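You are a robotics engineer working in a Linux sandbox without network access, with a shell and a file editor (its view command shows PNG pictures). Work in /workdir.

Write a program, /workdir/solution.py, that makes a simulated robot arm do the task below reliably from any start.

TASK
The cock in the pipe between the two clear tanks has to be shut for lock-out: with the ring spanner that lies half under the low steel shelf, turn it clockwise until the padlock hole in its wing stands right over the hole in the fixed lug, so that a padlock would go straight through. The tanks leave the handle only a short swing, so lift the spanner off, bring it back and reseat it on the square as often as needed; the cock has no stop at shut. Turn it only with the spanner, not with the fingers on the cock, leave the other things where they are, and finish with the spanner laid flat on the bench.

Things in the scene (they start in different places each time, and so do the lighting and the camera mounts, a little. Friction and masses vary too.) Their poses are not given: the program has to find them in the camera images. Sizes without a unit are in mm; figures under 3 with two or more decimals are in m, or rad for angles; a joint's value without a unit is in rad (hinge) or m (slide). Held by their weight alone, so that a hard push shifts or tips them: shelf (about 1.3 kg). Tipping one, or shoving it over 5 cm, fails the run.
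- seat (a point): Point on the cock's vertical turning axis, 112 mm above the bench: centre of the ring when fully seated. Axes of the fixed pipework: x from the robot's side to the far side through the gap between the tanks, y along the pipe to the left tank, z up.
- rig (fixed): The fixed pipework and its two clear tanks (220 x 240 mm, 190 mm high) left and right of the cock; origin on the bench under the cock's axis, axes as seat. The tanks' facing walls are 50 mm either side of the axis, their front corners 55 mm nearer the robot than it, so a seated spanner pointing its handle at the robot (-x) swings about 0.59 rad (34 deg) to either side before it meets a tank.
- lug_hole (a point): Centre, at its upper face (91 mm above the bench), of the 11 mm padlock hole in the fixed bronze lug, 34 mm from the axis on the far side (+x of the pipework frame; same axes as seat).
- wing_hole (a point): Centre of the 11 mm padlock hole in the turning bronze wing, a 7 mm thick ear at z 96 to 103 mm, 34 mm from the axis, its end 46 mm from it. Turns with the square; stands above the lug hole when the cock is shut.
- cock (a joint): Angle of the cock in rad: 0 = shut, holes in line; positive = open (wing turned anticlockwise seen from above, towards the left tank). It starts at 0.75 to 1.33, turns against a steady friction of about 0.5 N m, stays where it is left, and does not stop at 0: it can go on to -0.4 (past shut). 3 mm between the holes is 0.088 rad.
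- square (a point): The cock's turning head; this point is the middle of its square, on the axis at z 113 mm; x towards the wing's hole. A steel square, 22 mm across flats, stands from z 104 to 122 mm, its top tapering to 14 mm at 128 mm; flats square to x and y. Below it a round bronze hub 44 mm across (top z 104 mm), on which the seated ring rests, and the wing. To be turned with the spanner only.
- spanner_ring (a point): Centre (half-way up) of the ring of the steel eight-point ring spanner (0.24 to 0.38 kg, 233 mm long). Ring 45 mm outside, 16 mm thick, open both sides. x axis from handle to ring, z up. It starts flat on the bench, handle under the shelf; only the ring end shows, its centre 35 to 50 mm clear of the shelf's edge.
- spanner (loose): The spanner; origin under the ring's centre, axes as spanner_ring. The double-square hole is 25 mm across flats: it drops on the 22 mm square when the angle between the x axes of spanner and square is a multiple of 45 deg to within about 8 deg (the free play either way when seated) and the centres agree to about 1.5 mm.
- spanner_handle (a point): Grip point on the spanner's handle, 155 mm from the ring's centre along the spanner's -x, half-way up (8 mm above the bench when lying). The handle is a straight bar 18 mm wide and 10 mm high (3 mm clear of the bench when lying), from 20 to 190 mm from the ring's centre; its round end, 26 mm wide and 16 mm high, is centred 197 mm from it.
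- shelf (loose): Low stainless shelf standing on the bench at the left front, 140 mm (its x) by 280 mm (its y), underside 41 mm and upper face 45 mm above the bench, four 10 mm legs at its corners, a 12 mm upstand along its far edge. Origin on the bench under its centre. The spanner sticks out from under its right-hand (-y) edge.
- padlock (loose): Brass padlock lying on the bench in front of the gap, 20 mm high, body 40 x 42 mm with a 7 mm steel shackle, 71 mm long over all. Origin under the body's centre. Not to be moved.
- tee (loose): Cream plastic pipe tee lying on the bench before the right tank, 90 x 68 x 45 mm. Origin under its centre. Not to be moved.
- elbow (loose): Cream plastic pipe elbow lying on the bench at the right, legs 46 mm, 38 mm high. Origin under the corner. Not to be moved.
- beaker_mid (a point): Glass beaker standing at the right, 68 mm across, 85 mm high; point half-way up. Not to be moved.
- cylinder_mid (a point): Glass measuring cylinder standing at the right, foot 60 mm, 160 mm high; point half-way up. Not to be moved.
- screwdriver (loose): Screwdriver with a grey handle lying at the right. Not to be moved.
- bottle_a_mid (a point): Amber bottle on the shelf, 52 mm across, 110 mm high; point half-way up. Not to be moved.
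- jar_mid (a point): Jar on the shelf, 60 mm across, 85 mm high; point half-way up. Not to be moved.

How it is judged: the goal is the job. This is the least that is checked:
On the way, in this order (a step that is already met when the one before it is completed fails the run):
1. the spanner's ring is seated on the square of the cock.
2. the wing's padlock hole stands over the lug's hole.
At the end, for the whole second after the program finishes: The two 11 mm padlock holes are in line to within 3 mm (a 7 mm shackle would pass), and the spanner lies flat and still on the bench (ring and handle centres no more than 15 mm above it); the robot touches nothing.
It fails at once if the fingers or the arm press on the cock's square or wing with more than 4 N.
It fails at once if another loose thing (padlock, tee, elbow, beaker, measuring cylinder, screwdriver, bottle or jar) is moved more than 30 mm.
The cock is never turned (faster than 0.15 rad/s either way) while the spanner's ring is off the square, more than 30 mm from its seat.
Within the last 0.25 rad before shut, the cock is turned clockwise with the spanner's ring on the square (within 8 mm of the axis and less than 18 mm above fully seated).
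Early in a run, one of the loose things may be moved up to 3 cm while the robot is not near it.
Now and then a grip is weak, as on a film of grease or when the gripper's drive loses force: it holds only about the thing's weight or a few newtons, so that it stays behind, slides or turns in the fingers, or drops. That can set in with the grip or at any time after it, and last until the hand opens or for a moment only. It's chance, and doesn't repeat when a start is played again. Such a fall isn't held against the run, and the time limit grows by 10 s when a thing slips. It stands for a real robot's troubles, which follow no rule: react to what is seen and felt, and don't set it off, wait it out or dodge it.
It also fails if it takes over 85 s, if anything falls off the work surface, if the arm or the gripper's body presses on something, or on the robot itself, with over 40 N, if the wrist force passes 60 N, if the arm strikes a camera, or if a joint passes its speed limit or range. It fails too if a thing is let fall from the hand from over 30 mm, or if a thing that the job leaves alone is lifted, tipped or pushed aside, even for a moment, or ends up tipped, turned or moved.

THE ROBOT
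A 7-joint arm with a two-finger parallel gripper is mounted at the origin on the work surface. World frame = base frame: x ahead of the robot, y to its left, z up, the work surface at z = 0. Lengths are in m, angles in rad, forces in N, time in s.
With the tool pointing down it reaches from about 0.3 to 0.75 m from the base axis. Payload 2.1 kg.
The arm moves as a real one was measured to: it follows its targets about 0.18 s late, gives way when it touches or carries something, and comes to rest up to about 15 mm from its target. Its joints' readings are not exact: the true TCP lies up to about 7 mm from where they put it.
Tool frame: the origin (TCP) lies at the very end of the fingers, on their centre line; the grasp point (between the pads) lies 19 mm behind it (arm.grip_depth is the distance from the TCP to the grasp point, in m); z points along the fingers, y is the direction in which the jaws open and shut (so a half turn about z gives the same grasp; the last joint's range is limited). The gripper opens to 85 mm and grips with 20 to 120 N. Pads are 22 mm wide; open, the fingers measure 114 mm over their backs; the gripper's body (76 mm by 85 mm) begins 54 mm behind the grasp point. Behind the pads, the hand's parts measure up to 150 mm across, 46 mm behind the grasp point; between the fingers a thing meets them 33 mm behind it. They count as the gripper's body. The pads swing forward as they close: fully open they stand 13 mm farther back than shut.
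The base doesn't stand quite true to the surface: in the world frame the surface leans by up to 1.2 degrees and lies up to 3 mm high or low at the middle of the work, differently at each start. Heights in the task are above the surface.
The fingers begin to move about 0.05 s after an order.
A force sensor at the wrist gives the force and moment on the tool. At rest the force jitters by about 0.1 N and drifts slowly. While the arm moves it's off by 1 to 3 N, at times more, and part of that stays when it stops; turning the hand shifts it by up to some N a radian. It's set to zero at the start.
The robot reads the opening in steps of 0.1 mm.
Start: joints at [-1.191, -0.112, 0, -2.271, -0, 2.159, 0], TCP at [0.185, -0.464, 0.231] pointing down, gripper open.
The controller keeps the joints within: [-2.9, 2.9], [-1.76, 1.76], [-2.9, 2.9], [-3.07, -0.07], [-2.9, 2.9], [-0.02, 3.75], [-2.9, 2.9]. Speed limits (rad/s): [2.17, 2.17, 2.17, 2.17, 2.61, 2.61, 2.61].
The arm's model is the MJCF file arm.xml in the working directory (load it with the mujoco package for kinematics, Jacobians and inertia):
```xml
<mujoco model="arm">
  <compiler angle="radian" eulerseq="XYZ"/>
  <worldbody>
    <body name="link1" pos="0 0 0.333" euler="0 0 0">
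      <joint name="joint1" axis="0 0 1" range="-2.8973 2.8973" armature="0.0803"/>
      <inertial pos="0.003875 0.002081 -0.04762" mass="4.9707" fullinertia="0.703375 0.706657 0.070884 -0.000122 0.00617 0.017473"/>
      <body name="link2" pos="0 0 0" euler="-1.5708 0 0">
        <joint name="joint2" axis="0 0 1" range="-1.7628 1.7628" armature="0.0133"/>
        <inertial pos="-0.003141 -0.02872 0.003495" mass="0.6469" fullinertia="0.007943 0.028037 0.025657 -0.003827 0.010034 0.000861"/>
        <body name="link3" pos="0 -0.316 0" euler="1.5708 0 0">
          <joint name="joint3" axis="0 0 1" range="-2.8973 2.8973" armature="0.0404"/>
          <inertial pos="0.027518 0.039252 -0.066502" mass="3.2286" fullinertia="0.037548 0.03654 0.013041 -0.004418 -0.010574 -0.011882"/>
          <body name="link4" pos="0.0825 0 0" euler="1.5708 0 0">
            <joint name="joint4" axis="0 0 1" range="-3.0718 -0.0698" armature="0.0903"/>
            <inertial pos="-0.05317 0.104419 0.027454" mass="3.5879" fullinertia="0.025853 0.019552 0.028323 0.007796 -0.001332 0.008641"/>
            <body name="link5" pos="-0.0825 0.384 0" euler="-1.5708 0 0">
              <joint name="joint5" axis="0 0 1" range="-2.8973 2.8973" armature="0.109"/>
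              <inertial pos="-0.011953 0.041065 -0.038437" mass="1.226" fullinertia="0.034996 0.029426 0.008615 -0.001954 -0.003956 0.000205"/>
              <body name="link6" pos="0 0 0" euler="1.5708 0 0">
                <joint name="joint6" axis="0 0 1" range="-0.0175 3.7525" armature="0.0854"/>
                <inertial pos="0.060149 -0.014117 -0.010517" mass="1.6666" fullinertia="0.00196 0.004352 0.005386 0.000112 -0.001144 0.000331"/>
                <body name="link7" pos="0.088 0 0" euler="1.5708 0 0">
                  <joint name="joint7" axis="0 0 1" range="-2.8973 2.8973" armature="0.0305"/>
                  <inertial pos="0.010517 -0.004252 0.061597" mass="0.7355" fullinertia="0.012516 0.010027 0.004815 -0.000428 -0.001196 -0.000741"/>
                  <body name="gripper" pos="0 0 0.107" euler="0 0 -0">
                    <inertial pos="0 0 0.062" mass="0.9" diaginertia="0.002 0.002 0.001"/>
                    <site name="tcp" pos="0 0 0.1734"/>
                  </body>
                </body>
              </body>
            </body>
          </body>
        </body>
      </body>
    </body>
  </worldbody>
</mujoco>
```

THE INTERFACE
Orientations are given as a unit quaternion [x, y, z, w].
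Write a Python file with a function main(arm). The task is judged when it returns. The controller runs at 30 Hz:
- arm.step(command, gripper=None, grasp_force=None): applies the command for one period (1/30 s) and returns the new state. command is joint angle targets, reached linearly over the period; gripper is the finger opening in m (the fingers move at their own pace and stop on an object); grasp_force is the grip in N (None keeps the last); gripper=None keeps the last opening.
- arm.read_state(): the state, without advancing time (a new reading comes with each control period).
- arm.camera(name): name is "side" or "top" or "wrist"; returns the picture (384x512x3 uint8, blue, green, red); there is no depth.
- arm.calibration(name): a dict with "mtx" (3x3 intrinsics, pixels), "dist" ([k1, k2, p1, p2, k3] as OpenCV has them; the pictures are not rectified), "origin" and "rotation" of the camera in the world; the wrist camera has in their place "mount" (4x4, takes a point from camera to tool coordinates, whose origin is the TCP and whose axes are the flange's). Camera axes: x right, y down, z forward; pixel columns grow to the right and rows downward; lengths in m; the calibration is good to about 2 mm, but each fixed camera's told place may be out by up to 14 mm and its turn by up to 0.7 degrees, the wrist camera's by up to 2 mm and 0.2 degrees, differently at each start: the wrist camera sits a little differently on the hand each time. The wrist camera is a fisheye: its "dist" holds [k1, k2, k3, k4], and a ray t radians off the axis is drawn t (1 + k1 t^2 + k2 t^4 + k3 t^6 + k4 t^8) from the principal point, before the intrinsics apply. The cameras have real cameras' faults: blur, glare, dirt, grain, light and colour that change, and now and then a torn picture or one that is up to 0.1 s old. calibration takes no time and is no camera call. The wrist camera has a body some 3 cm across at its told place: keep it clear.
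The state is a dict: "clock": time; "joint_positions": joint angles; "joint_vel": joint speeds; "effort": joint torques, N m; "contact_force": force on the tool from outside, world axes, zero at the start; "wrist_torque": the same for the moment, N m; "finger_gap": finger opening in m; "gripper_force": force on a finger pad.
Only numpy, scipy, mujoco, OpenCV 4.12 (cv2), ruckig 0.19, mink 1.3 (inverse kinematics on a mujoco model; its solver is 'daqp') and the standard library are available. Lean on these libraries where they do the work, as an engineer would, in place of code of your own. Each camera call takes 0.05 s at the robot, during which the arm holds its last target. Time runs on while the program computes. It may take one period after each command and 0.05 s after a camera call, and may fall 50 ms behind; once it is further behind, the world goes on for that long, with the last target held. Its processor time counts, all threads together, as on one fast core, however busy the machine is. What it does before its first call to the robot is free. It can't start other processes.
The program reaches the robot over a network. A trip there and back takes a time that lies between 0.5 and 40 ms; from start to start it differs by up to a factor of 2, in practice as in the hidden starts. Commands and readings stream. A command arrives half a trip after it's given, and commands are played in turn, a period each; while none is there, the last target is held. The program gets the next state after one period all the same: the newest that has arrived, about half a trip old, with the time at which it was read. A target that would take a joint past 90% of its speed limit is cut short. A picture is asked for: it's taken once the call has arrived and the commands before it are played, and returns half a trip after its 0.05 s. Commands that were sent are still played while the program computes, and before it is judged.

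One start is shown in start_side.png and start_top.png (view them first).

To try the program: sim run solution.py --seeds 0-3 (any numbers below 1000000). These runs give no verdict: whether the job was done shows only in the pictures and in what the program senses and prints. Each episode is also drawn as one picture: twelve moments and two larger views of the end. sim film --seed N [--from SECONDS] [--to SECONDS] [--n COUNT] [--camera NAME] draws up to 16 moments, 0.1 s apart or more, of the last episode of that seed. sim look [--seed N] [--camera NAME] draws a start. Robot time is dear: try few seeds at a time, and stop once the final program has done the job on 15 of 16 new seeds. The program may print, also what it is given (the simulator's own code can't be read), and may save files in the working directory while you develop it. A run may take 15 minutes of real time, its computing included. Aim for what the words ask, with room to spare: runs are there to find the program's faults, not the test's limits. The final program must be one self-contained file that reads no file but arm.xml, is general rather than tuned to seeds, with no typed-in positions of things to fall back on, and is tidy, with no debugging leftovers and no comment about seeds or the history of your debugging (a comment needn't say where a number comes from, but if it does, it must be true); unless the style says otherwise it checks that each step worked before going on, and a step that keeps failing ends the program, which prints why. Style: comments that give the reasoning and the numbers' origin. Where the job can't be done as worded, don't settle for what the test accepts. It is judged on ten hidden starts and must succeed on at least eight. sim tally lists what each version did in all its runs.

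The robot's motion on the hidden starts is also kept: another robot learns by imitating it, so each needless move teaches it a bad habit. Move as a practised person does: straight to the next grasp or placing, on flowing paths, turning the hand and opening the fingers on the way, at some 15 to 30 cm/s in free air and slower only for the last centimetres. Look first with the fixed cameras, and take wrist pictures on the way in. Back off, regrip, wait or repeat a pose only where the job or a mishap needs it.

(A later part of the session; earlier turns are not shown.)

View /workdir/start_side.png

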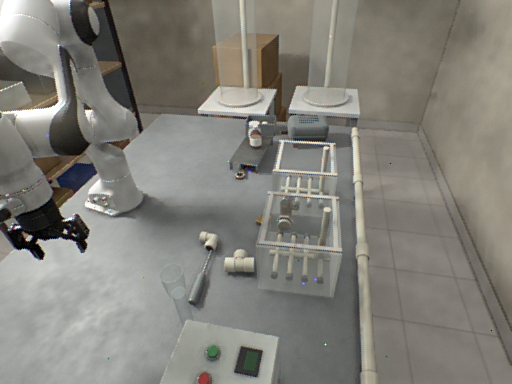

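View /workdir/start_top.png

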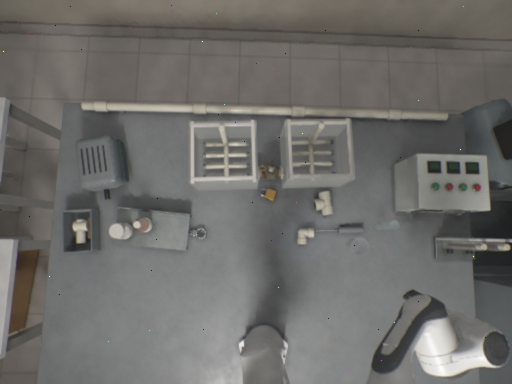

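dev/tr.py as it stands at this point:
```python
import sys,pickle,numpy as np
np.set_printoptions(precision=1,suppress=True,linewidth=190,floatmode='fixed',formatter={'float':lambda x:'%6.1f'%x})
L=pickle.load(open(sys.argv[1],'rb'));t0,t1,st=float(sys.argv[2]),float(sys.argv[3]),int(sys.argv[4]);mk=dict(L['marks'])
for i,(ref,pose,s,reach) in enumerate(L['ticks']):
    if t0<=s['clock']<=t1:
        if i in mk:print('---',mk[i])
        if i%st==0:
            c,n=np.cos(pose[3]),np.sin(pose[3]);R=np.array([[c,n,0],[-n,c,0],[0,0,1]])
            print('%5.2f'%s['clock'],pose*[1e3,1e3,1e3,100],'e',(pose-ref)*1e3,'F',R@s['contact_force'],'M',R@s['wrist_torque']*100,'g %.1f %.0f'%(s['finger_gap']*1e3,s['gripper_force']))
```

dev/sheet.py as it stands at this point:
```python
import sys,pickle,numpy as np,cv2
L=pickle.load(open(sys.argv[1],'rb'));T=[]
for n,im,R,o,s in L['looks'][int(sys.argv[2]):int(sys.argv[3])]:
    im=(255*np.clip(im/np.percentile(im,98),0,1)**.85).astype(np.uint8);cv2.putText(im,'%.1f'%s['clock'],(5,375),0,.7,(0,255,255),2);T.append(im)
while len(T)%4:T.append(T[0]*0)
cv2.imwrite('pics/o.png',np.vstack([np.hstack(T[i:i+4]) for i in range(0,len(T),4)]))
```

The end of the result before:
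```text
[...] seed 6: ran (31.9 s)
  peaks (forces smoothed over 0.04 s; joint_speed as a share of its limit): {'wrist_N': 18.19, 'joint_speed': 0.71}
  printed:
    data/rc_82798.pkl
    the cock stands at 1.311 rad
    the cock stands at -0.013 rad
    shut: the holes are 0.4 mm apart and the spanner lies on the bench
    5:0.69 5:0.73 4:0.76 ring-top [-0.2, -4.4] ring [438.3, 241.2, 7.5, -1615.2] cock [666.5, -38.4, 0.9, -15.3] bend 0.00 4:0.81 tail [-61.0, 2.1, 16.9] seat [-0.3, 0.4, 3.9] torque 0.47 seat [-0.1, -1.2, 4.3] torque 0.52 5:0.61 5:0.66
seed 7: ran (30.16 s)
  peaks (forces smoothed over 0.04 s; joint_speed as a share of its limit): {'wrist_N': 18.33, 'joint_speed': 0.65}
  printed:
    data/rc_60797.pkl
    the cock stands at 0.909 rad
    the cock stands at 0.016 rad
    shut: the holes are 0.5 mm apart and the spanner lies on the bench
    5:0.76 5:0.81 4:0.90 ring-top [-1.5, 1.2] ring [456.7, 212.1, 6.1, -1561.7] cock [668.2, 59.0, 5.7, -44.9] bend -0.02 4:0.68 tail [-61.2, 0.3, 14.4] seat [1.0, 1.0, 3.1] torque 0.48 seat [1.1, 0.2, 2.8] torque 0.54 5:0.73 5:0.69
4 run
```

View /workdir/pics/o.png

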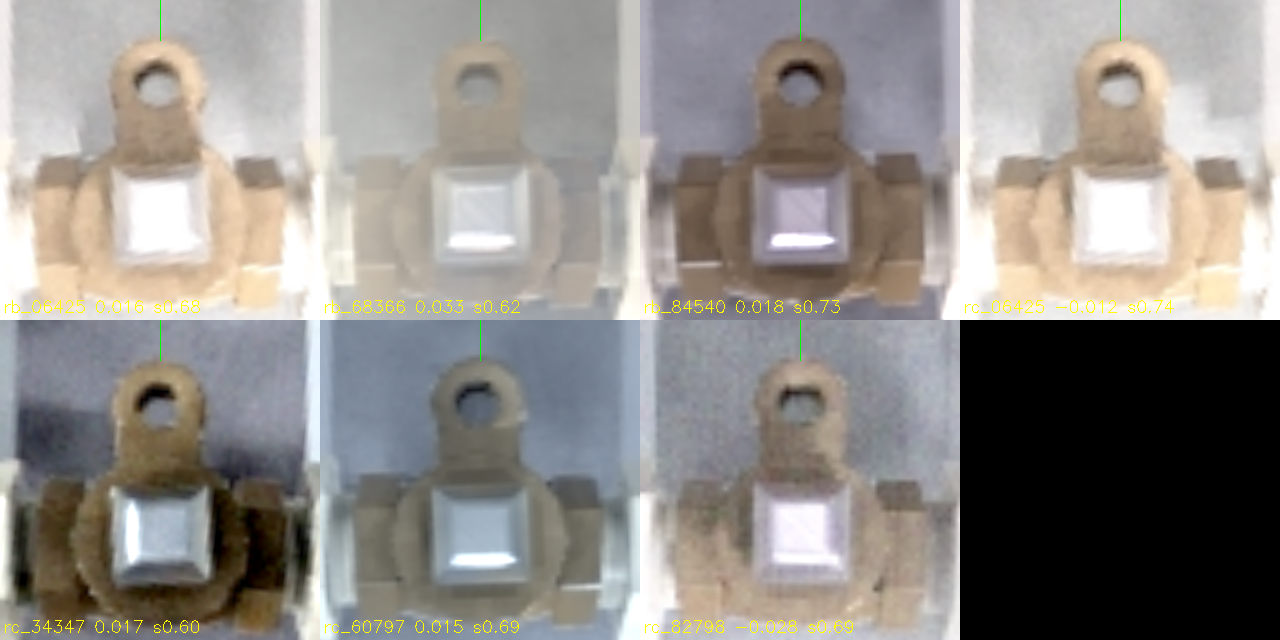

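```bash
cd /workdir; python dev/tr.py data/rc_06425.pkl 4.8 15 2; python dev/sheet.py data/rc_06425.pkl 2 10
```

View /workdir/pics/o.png

```text
 4.85 [ 491.1  214.8  229.7 -146.0] e [   9.6  -13.6    0.3   36.4] F [   1.2    1.7   -0.5] M [   7.8    5.3   -1.2] g 64.0 0
 4.92 [ 481.9  229.2  229.2 -149.7] e [   7.6  -10.5    2.3   28.8] F [   0.0    2.1    0.7] M [   6.1   10.8   -0.5] g 64.0 0
 4.98 [ 474.3  241.1  227.4 -152.8] e [   5.3   -6.8    5.9   19.6] F [  -0.2    2.2    1.3] M [   3.9   14.4   -1.5] g 64.0 0
 5.05 [ 468.6  249.6  223.0 -155.1] e [   2.9   -3.6   10.3   10.6] F [  -0.0    1.6    1.2] M [   4.0   15.2   -0.9] g 64.0 0
 5.12 [ 464.9  254.6  214.9 -156.5] e [   0.9   -1.1   14.1    3.0] F [  -0.2    1.1    1.3] M [   2.8   13.5   -1.7] g 64.0 0
 5.18 [ 463.4  256.5  202.9 -157.2] e [  -0.1   -0.0   16.1   -1.5] F [   1.2    1.9    0.6] M [   6.1    7.7   -0.8] g 64.0 0
 5.25 [ 463.2  256.5  188.1 -157.4] e [  -0.2   -0.1   15.9   -2.8] F [   2.3    2.4    0.8] M [  11.5   -0.7    0.0] g 64.0 0
 5.32 [ 463.3  256.3  172.1 -157.4] e [  -0.1   -0.3   14.5   -3.2] F [   1.4    2.8   -0.9] M [  13.5   -1.5   -0.1] g 64.0 0
 5.38 [ 463.4  256.3  156.2 -157.4] e [  -0.0   -0.3   13.3   -3.3] F [   0.9    2.6   -0.3] M [  14.1   -0.8    0.6] g 64.0 0
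 5.45 [ 463.6  256.4  141.0 -157.4] e [   0.2   -0.2   12.8   -3.4] F [   1.0    2.3   -0.0] M [  12.6    0.5   -0.3] g 64.0 0
 5.58 [ 464.0  256.5  114.5 -157.4] e [   0.5   -0.1    0.9   -3.7] F [   0.8    2.3   -0.4] M [  14.8    4.8   -0.2] g 64.0 0
 5.64 [ 463.9  256.4  102.6 -157.4] e [   0.5    0.4    3.6   -6.6] F [   1.1    1.9   -1.8] M [  11.8    1.9    0.6] g 64.0 0
 5.71 [ 463.9  256.3   93.9 -157.4] e [   1.0    2.4    9.3  -16.8] F [   1.2    3.0    0.1] M [  13.8    4.2   -0.2] g 64.0 0
 5.78 [ 464.0  255.5   86.0 -156.8] e [   1.8    5.0   15.6  -26.8] F [   0.6    2.9    1.1] M [  14.0    9.8   -1.2] g 64.0 0
 5.84 [ 463.7  253.0   75.9 -155.2] e [   2.1    5.9   18.9  -28.6] F [   1.0    3.1    0.9] M [  16.1    5.6   -0.0] g 64.0 0
 5.91 [ 462.5  249.0   63.2 -153.2] e [   1.5    4.5   17.8  -22.2] F [   1.2    2.7    0.7] M [  12.4    1.3    1.0] g 64.0 0
 5.97 [ 460.9  244.8   49.1 -151.6] e [   0.1    1.4   13.8  -11.0] F [   1.9    2.2    0.3] M [   9.4   -5.8    0.5] g 64.0 0
 6.04 [ 459.6  242.2   35.6 -150.9] e [  -1.1   -1.1    8.8   -4.4] F [   2.0    2.1   -0.6] M [   7.1   -8.2    0.4] g 64.0 0
 6.11 [ 458.9  241.5   24.3 -150.9] e [  -1.8   -1.8    3.8   -4.0] F [   1.0    1.9   -1.0] M [   7.8    0.0    0.2] g 64.0 0
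 6.17 [ 458.9  241.4   16.3 -150.9] e [  -1.8   -1.8   -0.2   -4.0] F [   1.4    1.8   -1.2] M [  11.5   -1.4   -0.1] g 64.0 0
 6.24 [ 459.6  241.8   12.5 -150.9] e [  -1.2   -1.5   -1.0   -4.0] F [   1.0    1.9   -1.1] M [  11.7   -0.8   -1.2] g 64.0 0
 6.31 [ 460.4  242.2   11.5 -150.9] e [  -0.4   -1.1    0.4   -4.0] F [   0.9    2.0   -0.6] M [  12.6    2.0   -0.4] g 64.0 0
 6.38 [ 461.0  242.5   11.4 -150.8] e [   0.2   -0.8    2.7   -4.0] F [   0.6    2.5   -0.2] M [  12.8    4.7    0.7] g 64.0 0
 6.44 [ 461.2  242.6   11.1 -150.9] e [   0.4   -0.7    4.7   -4.0] F [   0.6    2.0    0.3] M [  11.9    2.8    0.5] g 64.0 0
 6.51 [ 461.1  242.6    9.8 -150.8] e [   0.4   -0.7    5.7   -4.0] F [   1.0    1.7    0.4] M [  13.2    0.8   -0.1] g 64.0 0
 6.58 [ 460.9  242.4    7.3 -150.9] e [   0.1   -0.9    5.5   -4.0] F [   1.0    1.9    0.2] M [  13.1    0.5   -0.5] g 64.0 0
 6.64 [ 460.4  242.2    3.8 -150.8] e [  -0.4   -1.1    4.4   -4.0] F [   1.1    2.4    0.3] M [  12.9    0.3    0.3] g 64.0 0
 6.71 [ 460.5  242.2    1.1 -150.8] e [  -0.2   -1.1    4.0   -3.6] F [   7.2  -10.7   19.9] M [-296.7 -155.5  -32.4] g 64.0 9
--- draw_path
 6.78 [ 461.1  242.6    1.1 -150.8] e [   0.3   -0.7    3.8   -3.3] F [   3.9   -3.0   17.4] M [ -91.7  -73.7   -6.5] g 64.0 10
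 6.84 [ 461.6  242.9    1.6 -150.8] e [   0.8   -0.4    2.9   -3.2] F [   0.4    2.6    0.6] M [  19.3    6.1    1.3] g 64.0 0
 6.91 [ 461.3  242.7    1.4 -150.8] e [   0.5   -0.5   -0.2   -3.3] F [   0.5    1.9   -0.1] M [  12.1    3.3   -0.7] g 64.0 0
 6.97 [ 460.7  242.4    1.8 -150.8] e [  -0.1   -0.8   -3.4   -3.2] F [   0.9    2.0   -0.4] M [  10.7    0.7   -0.6] g 64.0 0
 7.04 [ 460.3  242.2    3.0 -150.8] e [  -0.5   -1.0   -5.1   -3.3] F [   1.0    2.1   -0.3] M [  11.4    0.2   -0.8] g 64.0 0
 7.11 [ 460.3  242.2    5.1 -150.8] e [  -0.4   -1.0   -4.4   -3.2] F [   0.6    1.9   -0.0] M [  10.9    0.7   -0.6] g 64.0 0
 7.17 [ 460.6  242.4    6.9 -150.8] e [  -0.1   -0.9   -2.7   -3.2] F [   0.6    2.0    0.1] M [  12.3    1.7   -0.7] g 63.5 0
 7.24 [ 461.0  242.6    8.1 -150.8] e [   0.3   -0.6   -1.5   -3.2] F [   0.6    2.4   -0.4] M [  12.3    2.0   -0.5] g 54.5 0
 7.31 [ 461.5  242.9    9.0 -150.8] e [   0.7   -0.4   -0.6   -3.2] F [   1.1    0.2    3.2] M [ -66.7   -3.6    9.6] g 44.6 2
 7.38 [ 462.1  243.2   10.5 -150.8] e [   1.4   -0.0    0.9   -3.1] F [   0.8    2.3   -1.1] M [   7.7   -1.0    2.0] g 42.5 62
 7.44 [ 462.0  243.2   10.5 -150.8] e [   1.2    0.5    0.8   -3.1] F [   0.8    2.1   -2.1] M [  15.0   -0.7   -4.0] g 42.5 62
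 7.51 [ 461.5  242.9   10.1 -150.8] e [   0.6    2.7    0.5   -3.2] F [   0.2    2.5   -1.8] M [  20.5    7.8   -3.3] g 42.5 63
 7.58 [ 460.7  241.5    9.4 -150.9] e [  -0.7    6.7   -0.3   -4.3] F [  -1.7    1.7    4.3] M [  10.7   66.4   -0.5] g 42.5 63
 7.64 [ 460.9  238.4    9.4 -150.9] e [  -1.0   12.4   -0.4   -4.5] F [  -1.4    2.2   -0.4] M [  16.2   38.7    0.1] g 42.5 63
 7.71 [ 461.5  231.2    9.3 -150.9] e [  -1.2   17.1   -0.6   -4.3] F [  -2.1    1.9   -0.3] M [  14.0   42.0    1.2] g 42.5 63
 7.78 [ 462.5  219.4    9.2 -150.9] e [  -1.1   19.2   -0.9   -4.3] F [  -1.4    2.0   -0.4] M [  15.0   33.9    0.7] g 42.5 63
 7.84 [ 463.8  204.3    9.0 -150.9] e [  -0.8   18.6   -1.2   -4.9] F [  -0.4    2.5   -0.4] M [  15.2   21.6    0.5] g 42.5 63
 7.91 [ 465.0  187.6    8.8 -151.0] e [  -0.6   16.5   -1.5   -5.8] F [  -0.2    2.1   -0.4] M [  17.0    7.3   -0.2] g 42.5 63
 7.97 [ 466.0  171.1    8.6 -151.1] e [  -0.5   14.7   -1.9   -6.6] F [   1.2    1.8   -1.5] M [  17.1    0.7   -0.2] g 42.5 63
 8.04 [ 466.7  155.7    8.4 -151.1] e [  -0.8   14.0   -2.2   -6.8] F [   1.0    2.0   -1.9] M [  15.5   -1.0   -0.5] g 42.5 63
 8.11 [ 467.4  141.5    8.3 -151.1] e [  -1.1   14.4   -2.5   -6.4] F [   1.2    2.1   -1.4] M [  15.2    1.2   -0.7] g 42.5 63
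 8.18 [ 468.0  128.0    8.3 -151.0] e [  -1.4   15.5   -2.6   -5.5] F [   0.2    1.7   -1.7] M [  14.1    4.2    0.1] g 42.5 62
 8.24 [ 468.8  114.6    8.4 -150.9] e [  -1.6   16.8   -2.6   -4.7] F [   0.4    2.2   -1.5] M [  12.8    6.1   -0.0] g 42.5 62
 8.31 [ 469.8  100.7    8.6 -150.9] e [  -1.5   17.5   -2.6   -4.3] F [   0.7    1.9   -1.9] M [  12.6    6.5    0.1] g 42.5 62
 8.38 [ 470.9   86.2    8.8 -150.9] e [  -1.4   16.9   -2.5   -4.3] F [   1.2    1.9   -2.1] M [  13.0    3.1   -0.1] g 42.5 62
 8.44 [ 472.0   71.4    8.9 -150.9] e [  -1.1   14.3   -2.5   -4.7] F [   1.5    1.6   -1.9] M [  13.8   -7.0   -0.3] g 42.5 62
 8.51 [ 472.9   57.9    9.0 -151.0] e [  -0.8   10.0   -2.5   -5.2] F [   1.0    2.0   -2.1] M [  13.1  -17.0   -0.1] g 42.5 62
 8.57 [ 473.5   47.3    9.1 -151.0] e [  -0.6    5.1   -2.5   -5.5] F [   2.8    2.3   -2.6] M [  13.7  -25.2    0.0] g 42.5 62
 8.64 [ 473.9   40.8    9.1 -151.0] e [  -0.4    1.2   -2.5   -5.4] F [   3.1    1.9   -2.2] M [  12.9  -26.8    0.5] g 42.5 62
 8.71 [ 474.1   38.4    9.1 -151.0] e [  -0.3   -0.4   -2.5   -5.0] F [   2.2    2.2   -1.9] M [  13.2  -18.5   -0.6] g 42.5 62
 8.78 [ 474.1   38.6    9.1 -150.9] e [  -0.2   -0.1   -2.5   -4.3] F [   1.1    2.7   -2.2] M [  15.4   -9.3   -1.9] g 42.5 62
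 8.84 [ 474.1   39.1    9.2 -150.8] e [  -0.2    0.4   -2.4   -3.4] F [   0.7    2.0   -1.8] M [  11.0   -5.6   -1.3] g 43.2 45
 8.91 [ 474.4   39.2    9.6 -150.8] e [   0.1    0.5   -2.0   -3.3] F [   1.3    2.0   -0.2] M [  10.7   -0.9   -0.4] g 52.0 0
 8.97 [ 475.1   39.3   10.7 -150.8] e [   0.8    0.5   -0.9   -3.3] F [   1.5    2.0    0.1] M [  10.8   -0.5   -0.5] g 61.8 0
 9.10 [ 476.3   39.3   12.5 -150.8] e [   1.9    0.4    0.9   -3.3] F [   0.7    1.9    0.1] M [  11.5    2.1   -0.5] g 64.0 0
 9.17 [ 476.3   39.4   12.7 -150.8] e [   2.1   -0.9    1.0   -3.2] F [   1.3    2.3   -0.1] M [  14.2   -2.0    1.0] g 64.0 0
 9.23 [ 475.8   40.2   12.4 -150.6] e [   1.8   -3.8    0.7   -1.5] F [   1.7    1.9   -0.2] M [  11.1   -8.0   -1.8] g 64.0 0
 9.30 [ 475.1   43.2   12.2 -150.2] e [   1.6   -8.0    0.2    2.5] F [   2.3    1.9   -0.4] M [   9.2  -12.2   -0.6] g 64.0 0
 9.37 [ 474.5   49.5   12.2 -149.9] e [   1.6  -12.3   -0.1    4.8] F [   2.4    2.4   -0.1] M [  14.6  -14.6   -0.2] g 64.0 0
 9.43 [ 473.3   59.7   12.2 -149.8] e [   1.4  -16.2   -0.4    5.2] F [   2.0    2.3    0.4] M [  13.2  -15.3   -1.0] g 64.0 0
 9.50 [ 471.7   73.7   12.4 -149.8] e [   0.8  -18.7   -0.6    4.8] F [   2.0    1.5   -0.2] M [  10.1  -12.2   -0.9] g 64.0 0
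 9.57 [ 470.0   90.9   13.2 -149.8] e [   0.3  -19.4   -0.4    4.6] F [   1.9    2.3    0.0] M [   9.0   -5.7   -1.7] g 64.0 0
 9.63 [ 468.6  109.7   14.2 -149.7] e [   0.1  -18.5    0.2    4.7] F [   1.5    2.8    0.2] M [   9.4    1.4   -0.2] g 64.0 0
 9.70 [ 467.5  128.6   15.3 -149.7] e [   0.2  -16.6    0.8    4.8] F [   0.3    2.2   -0.1] M [  11.4    6.4   -0.6] g 64.0 0
 9.77 [ 466.7  146.2   16.1 -149.6] e [   0.3  -13.7    1.2    4.7] F [  -0.4    1.9    0.1] M [  11.1   13.0    0.9] g 59.3 0
 9.83 [ 465.8  161.3   16.5 -149.6] e [   0.2  -10.1    1.3    4.4] F [  -0.5    2.2    0.3] M [  13.1   16.2   -0.2] g 49.7 0
 9.90 [ 465.1  172.8   16.5 -149.7] e [  -0.1   -6.5    1.1    3.9] F [  -0.9    1.6   -0.3] M [  11.9   17.3    0.3] g 40.7 0
 9.97 [ 464.4  180.4   16.2 -149.7] e [  -0.4   -3.3    1.3    3.6] F [  -0.5    1.3   -0.6] M [  10.2   15.1   -0.5] g 40.0 0
10.03 [ 463.9  184.5   15.6 -149.7] e [  -0.8   -1.0    2.5    3.4] F [  -0.7    2.2   -0.1] M [  10.3   15.0    0.3] g 40.0 0
10.10 [ 463.5  185.7   14.0 -149.7] e [  -1.2   -0.2    3.0    3.2] F [   0.3    2.2    0.4] M [  11.0    7.3    0.0] g 40.0 0
10.17 [ 463.5  185.6   11.8 -149.7] e [  -1.2   -0.3    2.0    2.9] F [   0.7    1.9   -0.2] M [  12.0   -0.3   -0.2] g 40.0 0
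10.23 [ 463.5  185.5   10.1 -149.7] e [  -1.2   -0.3    0.5    2.9] F [   0.7    1.8   -0.6] M [  10.2    2.2   -0.4] g 40.0 0
--- take_handle
10.30 [ 463.5  185.5    9.6 -149.7] e [  -1.2   -0.4   -0.0    2.9] F [   1.1    1.8   -0.3] M [   7.3    2.0   -0.6] g 39.5 0
10.37 [ 463.6  185.6    9.7 -149.7] e [  -1.1   -0.3    0.0    2.9] F [   1.0    1.9   -0.0] M [  11.8    0.4    0.4] g 30.5 0
10.43 [ 463.7  185.6    9.7 -149.7] e [  -1.0   -0.3    0.1    2.9] F [   1.1    2.2   -0.2] M [  12.5    0.2   -0.6] g 20.4 0
10.50 [ 464.4  185.9   10.3 -149.8] e [  -0.3    0.0    0.7    2.7] F [   0.7    2.7   -0.8] M [  16.7    2.6   -0.7] g 13.9 121
--- carry_to_cock
10.63 [ 474.5   47.9   10.1 -149.8] e [   0.1    0.1    0.3    2.7] F [   0.6    2.0   -0.2] M [   8.9    8.4   -0.2] g 13.9 121
10.70 [ 474.6   47.9   10.1 -149.8] e [   0.2    0.1   -1.1    2.7] F [   0.9    2.2   -2.1] M [   9.3   -1.8   -1.1] g 14.9 101
10.77 [ 474.7   47.9   10.7 -149.8] e [   0.3    0.1   -4.2    2.7] F [   1.0    1.7   -2.5] M [   9.8   -2.1   -1.6] g 17.2 22
10.83 [ 474.8   48.0   13.6 -149.8] e [   0.4    0.2   -8.4    2.6] F [   1.1    1.6   -3.2] M [   6.4    1.6   -1.1] g 17.4 19
10.90 [ 475.2   48.2   20.1 -149.8] e [   0.8    0.3  -12.6    2.5] F [   1.4    2.3   -4.0] M [   7.7    3.3   -2.4] g 13.4 84
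10.97 [ 475.7   48.4   30.5 -149.8] e [   1.3    0.6  -16.3    2.5] F [   0.6    2.3   -5.1] M [  12.8   27.3    0.4] g 11.0 118
--- lay_down_loose
11.15 [ 466.4  186.8   74.3 -149.8] e [   1.7    0.9   19.7    2.7] F [   0.7    1.9   -1.8] M [  13.6   17.3    0.9] g 10.9 119
11.22 [ 466.4  186.9   87.3 -149.8] e [   1.8    1.0   33.4    2.7] F [   0.4    1.3    1.5] M [   2.2    8.5   -0.2] g 10.9 119
11.28 [ 466.9  187.1   89.0 -149.8] e [   2.3    1.2   37.4    2.7] F [   1.0    2.1    4.4] M [  10.9    4.7    1.6] g 10.9 119
11.35 [ 466.3  186.8   76.2 -149.8] e [   1.6    0.9   29.2    2.6] F [   1.0    1.8    1.6] M [  15.7   14.0    1.0] g 10.9 119
11.42 [ 463.9  185.8   54.8 -149.8] e [  -0.8   -0.1   13.4    2.5] F [   1.6    2.9   -3.4] M [  30.7   29.8   -0.2] g 10.9 119
11.48 [ 460.6  184.4   33.1 -149.8] e [  -4.0   -1.4   -3.0    2.4] F [   0.9    1.5   -6.6] M [   4.3   19.9   -1.2] g 10.9 118
11.55 [ 458.8  183.7   17.9 -149.8] e [  -5.9   -2.2  -14.1    2.4] F [   1.3    0.2   -1.6] M [ -15.3   -6.6   -1.4] g 10.9 120
11.62 [ 464.1  185.7   19.9 -149.8] e [  -0.6   -0.2   -9.5    1.9] F [   1.0    1.0   -3.0] M [  -7.1   10.9   -4.7] g 10.9 121
11.68 [ 468.9  187.6   24.8 -149.8] e [   4.2    1.7   -2.3    1.9] F [   0.9    3.5   -1.9] M [  34.5   22.1    2.1] g 10.9 120
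11.75 [ 470.5  188.2   28.8 -149.8] e [   5.8    2.4    4.1    1.9] F [   1.5    2.6   -1.1] M [  16.3   16.4    0.7] g 10.9 119
11.82 [ 470.4  188.2   29.3 -149.8] e [   5.7    2.3    6.9    1.9] F [   1.0    3.1   -1.8] M [  27.4   15.7    2.5] g 10.9 119
11.88 [ 467.6  187.1   26.8 -149.8] e [   2.9    1.2    6.7    1.9] F [   1.2    2.2   -2.3] M [  17.2   18.6   -0.1] g 10.9 119
11.95 [ 464.1  185.7   22.8 -149.8] e [  -0.6   -0.2    5.1    1.9] F [   1.3    2.2   -2.5] M [   3.7    8.1    1.4] g 10.9 119
12.02 [ 462.6  185.1   18.8 -149.8] e [  -2.1   -0.8    3.4    1.9] F [   1.2    1.6   -2.4] M [   4.1    3.4    0.7] g 10.9 120
--- let_go
12.08 [ 463.6  185.5   17.4 -149.9] e [  -1.1   -0.4    3.2    1.7] F [   1.3    1.5    3.1] M [ -11.7   -7.2   -4.9] g 10.9 122
12.15 [ 464.5  185.8   17.4 -149.9] e [  -0.2   -0.1    2.5    1.3] F [   0.9    2.4   -2.3] M [  13.2    0.5   -2.8] g 15.9 30
12.22 [ 464.3  185.8   17.2 -149.9] e [  -0.3   -0.1    0.8    1.3] F [   0.8    1.8   -0.4] M [  10.0    0.2   -0.9] g 25.5 0
12.28 [ 463.8  185.5   17.0 -149.9] e [  -0.9   -0.3   -0.8    1.3] F [   0.8    2.2    0.0] M [  12.8    2.1   -0.1] g 35.5 0
--- return_to_handle
12.41 [ 462.9  185.2   16.7 -149.9] e [  -1.8   -0.7   -1.5    1.3] F [   0.7    1.8   -0.1] M [  10.8    1.5   -0.4] g 40.0 0
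12.47 [ 462.8  185.2   16.7 -149.9] e [  -2.1   -1.3   -1.5    0.5] F [   0.7    1.9    0.2] M [  13.0    0.8    0.3] g 40.0 0
12.54 [ 462.9  185.4   16.8 -149.9] e [  -2.5   -2.5   -1.4   -1.1] F [   1.3    1.7   -0.2] M [   8.1   -4.2   -1.1] g 40.0 0
12.61 [ 463.7  186.6   17.3 -149.8] e [  -2.2   -2.5   -0.9   -1.4] F [   0.8    1.9   -0.0] M [  11.3   -1.1   -1.1] g 40.0 0
12.68 [ 464.5  188.3   17.9 -149.6] e [  -1.4   -1.0   -0.2   -0.1] F [   0.7    2.1   -0.2] M [  13.7    4.1   -0.7] g 40.0 0
12.74 [ 464.9  189.2   18.2 -149.5] e [  -1.0   -0.0    1.5    1.0] F [   0.6    2.2    0.5] M [  13.4    5.4    1.1] g 40.0 0
12.81 [ 464.7  189.2   17.5 -149.5] e [  -1.2   -0.1    3.0    1.2] F [   0.7    2.4    0.7] M [  12.9   -2.1    0.0] g 40.0 0
12.88 [ 464.5  189.1   15.3 -149.5] e [  -1.5   -0.2    3.2    1.2] F [   0.9    1.9    0.3] M [  12.4   -0.9   -0.6] g 40.0 0
12.94 [ 464.3  189.1   12.5 -149.5] e [  -1.7   -0.2    2.7    1.2] F [   1.1    2.0    0.1] M [  11.0   -0.5   -0.7] g 40.0 0
13.01 [ 464.3  189.0    9.5 -149.5] e [  -1.7   -0.3    2.0    1.1] F [   1.2    2.2    0.1] M [  11.3    3.4    0.3] g 40.0 0
13.07 [ 464.4  189.1    6.7 -149.5] e [  -1.6   -0.2    1.5    1.1] F [   0.7    2.4   -0.3] M [  11.7    3.2    0.0] g 40.0 0
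13.14 [ 464.9  189.3    5.1 -149.5] e [  -1.0   -0.0    2.2    1.0] F [   3.7   -6.7   11.7] M [-224.2  -56.8   -6.3] g 40.0 6
13.21 [ 465.3  189.4    5.0 -149.5] e [  -0.6    0.1    2.0    1.0] F [   1.6   -2.6   11.7] M [ -98.0  -10.0    1.4] g 40.0 6
13.28 [ 465.7  189.6    5.5 -149.5] e [  -0.2    0.3    1.2    1.0] F [   0.9    2.4    0.4] M [  16.3    1.3   -0.4] g 40.0 0
13.34 [ 465.7  189.6    5.5 -149.5] e [  -0.2    0.3   -0.9    1.0] F [   1.0    1.9   -0.2] M [   9.7   -1.1   -0.4] g 40.0 0
13.41 [ 465.4  189.5    5.7 -149.5] e [  -0.5    0.2   -2.5    1.0] F [   1.0    1.9   -0.2] M [  10.1    2.0    0.0] g 40.0 0
13.47 [ 465.1  189.3    6.1 -149.5] e [  -0.9    0.0   -2.7    1.0] F [   0.8    1.7    0.1] M [  10.5    3.1    0.4] g 40.0 0
--- take_handle
13.54 [ 464.9  189.3    6.2 -149.5] e [  -1.0   -0.0   -2.7    1.0] F [   0.8    1.7   -0.1] M [  11.3    2.9   -0.9] g 40.0 0
13.61 [ 465.0  189.3    6.3 -149.5] e [  -1.0   -0.0   -2.6    1.0] F [   0.7    1.9   -0.3] M [   8.2    0.7   -1.1] g 35.3 0
13.68 [ 465.2  189.4    6.6 -149.5] e [  -0.8    0.1   -2.2    1.0] F [   0.8    2.1   -0.1] M [  15.3    0.5   -0.8] g 25.5 0
13.74 [ 465.5  189.5    7.3 -149.5] e [  -0.4    0.2   -1.5    0.6] F [   0.7    1.6    0.8] M [  -9.7   11.7  -19.1] g 16.1 61
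--- carry_to_cock
13.87 [ 476.3   47.9    7.8 -149.5] e [  -0.3    0.3   -1.1    0.4] F [   0.8    2.1   -1.7] M [  14.2    3.8    3.2] g 14.4 118
13.93 [ 476.3   47.9    7.8 -149.5] e [  -0.3    0.3   -1.7    0.4] F [   0.7    2.2   -1.9] M [  14.0    1.6    1.4] g 14.4 118
14.00 [ 476.5   47.9    8.3 -149.5] e [  -0.1    0.3   -3.6    0.4] F [   0.7    2.0   -2.7] M [   9.3    9.2   -1.8] g 14.4 118
14.07 [ 476.8   48.0   10.3 -149.5] e [   0.2    0.4   -6.9    0.4] F [   0.5    2.0   -3.9] M [  10.7   23.6   -0.9] g 14.4 118
14.13 [ 477.1   48.2   15.0 -149.5] e [   0.5    0.6  -11.2    0.4] F [   0.8    1.9   -4.7] M [  10.5   21.6   -1.2] g 14.4 118
14.20 [ 477.6   48.4   23.3 -149.5] e [   1.0    0.8  -15.3    0.4] F [   0.7    2.1   -4.7] M [  12.2   21.7   -0.6] g 14.4 118
14.27 [ 478.2   48.7   35.6 -149.5] e [   1.6    1.1  -18.2    0.4] F [   1.6    1.9   -4.8] M [  13.1   21.6   -0.3] g 14.4 118
14.39 [ 478.7   48.7   66.9 -149.5] e [   2.1    1.3   -3.9    0.5] F [   1.1    2.5   -1.8] M [  12.7   18.0    0.8] g 14.4 118
14.46 [ 478.9   48.8   82.2 -149.5] e [   2.2    1.4   -6.2    0.6] F [   0.9    2.4   -1.5] M [  15.9   18.6   -0.1] g 14.4 118
14.53 [ 478.2   48.6   94.3 -149.5] e [   1.6    1.2  -11.0    0.6] F [   0.6    2.3   -1.8] M [  14.9   20.7    0.3] g 14.4 118
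14.59 [ 476.6   48.0  105.0 -149.5] e [  -0.0    0.6  -15.4   -0.2] F [   0.7    2.0   -3.4] M [   8.5   18.4   -1.0] g 14.4 118
14.66 [ 475.5   47.5  115.9 -149.5] e [  -1.5    0.5  -16.6   -6.4] F [   1.0    1.3   -3.4] M [   8.2   19.0   -1.1] g 14.4 118
14.72 [ 475.3   47.5  127.3 -149.5] e [  -2.6    1.2  -13.8  -23.1] F [   1.4    2.0   -2.5] M [  12.8   20.4   -1.1] g 14.4 118
14.79 [ 476.2   47.4  137.7 -148.6] e [  -3.3    2.8   -8.4  -45.7] F [   0.4    3.3   -1.3] M [  30.1   26.7   -1.3] g 14.4 118
14.86 [ 478.5   46.9  145.9 -145.8] e [  -3.5    4.6   -2.4  -65.3] F [   0.5    2.0   -1.9] M [  19.6   26.3   -1.4] g 14.4 118
14.93 [ 481.9   45.3  150.8 -141.1] e [  -3.3    6.2    1.9  -81.0] F [   0.5    2.4   -1.7] M [  20.6   27.5   -1.2] g 14.4 118
14.99 [ 485.4   42.4  152.1 -134.7] e [  -3.8    7.1    3.3  -92.9] F [  -0.3    1.7   -1.6] M [  18.9   30.2   -0.5] g 14.4 118
```

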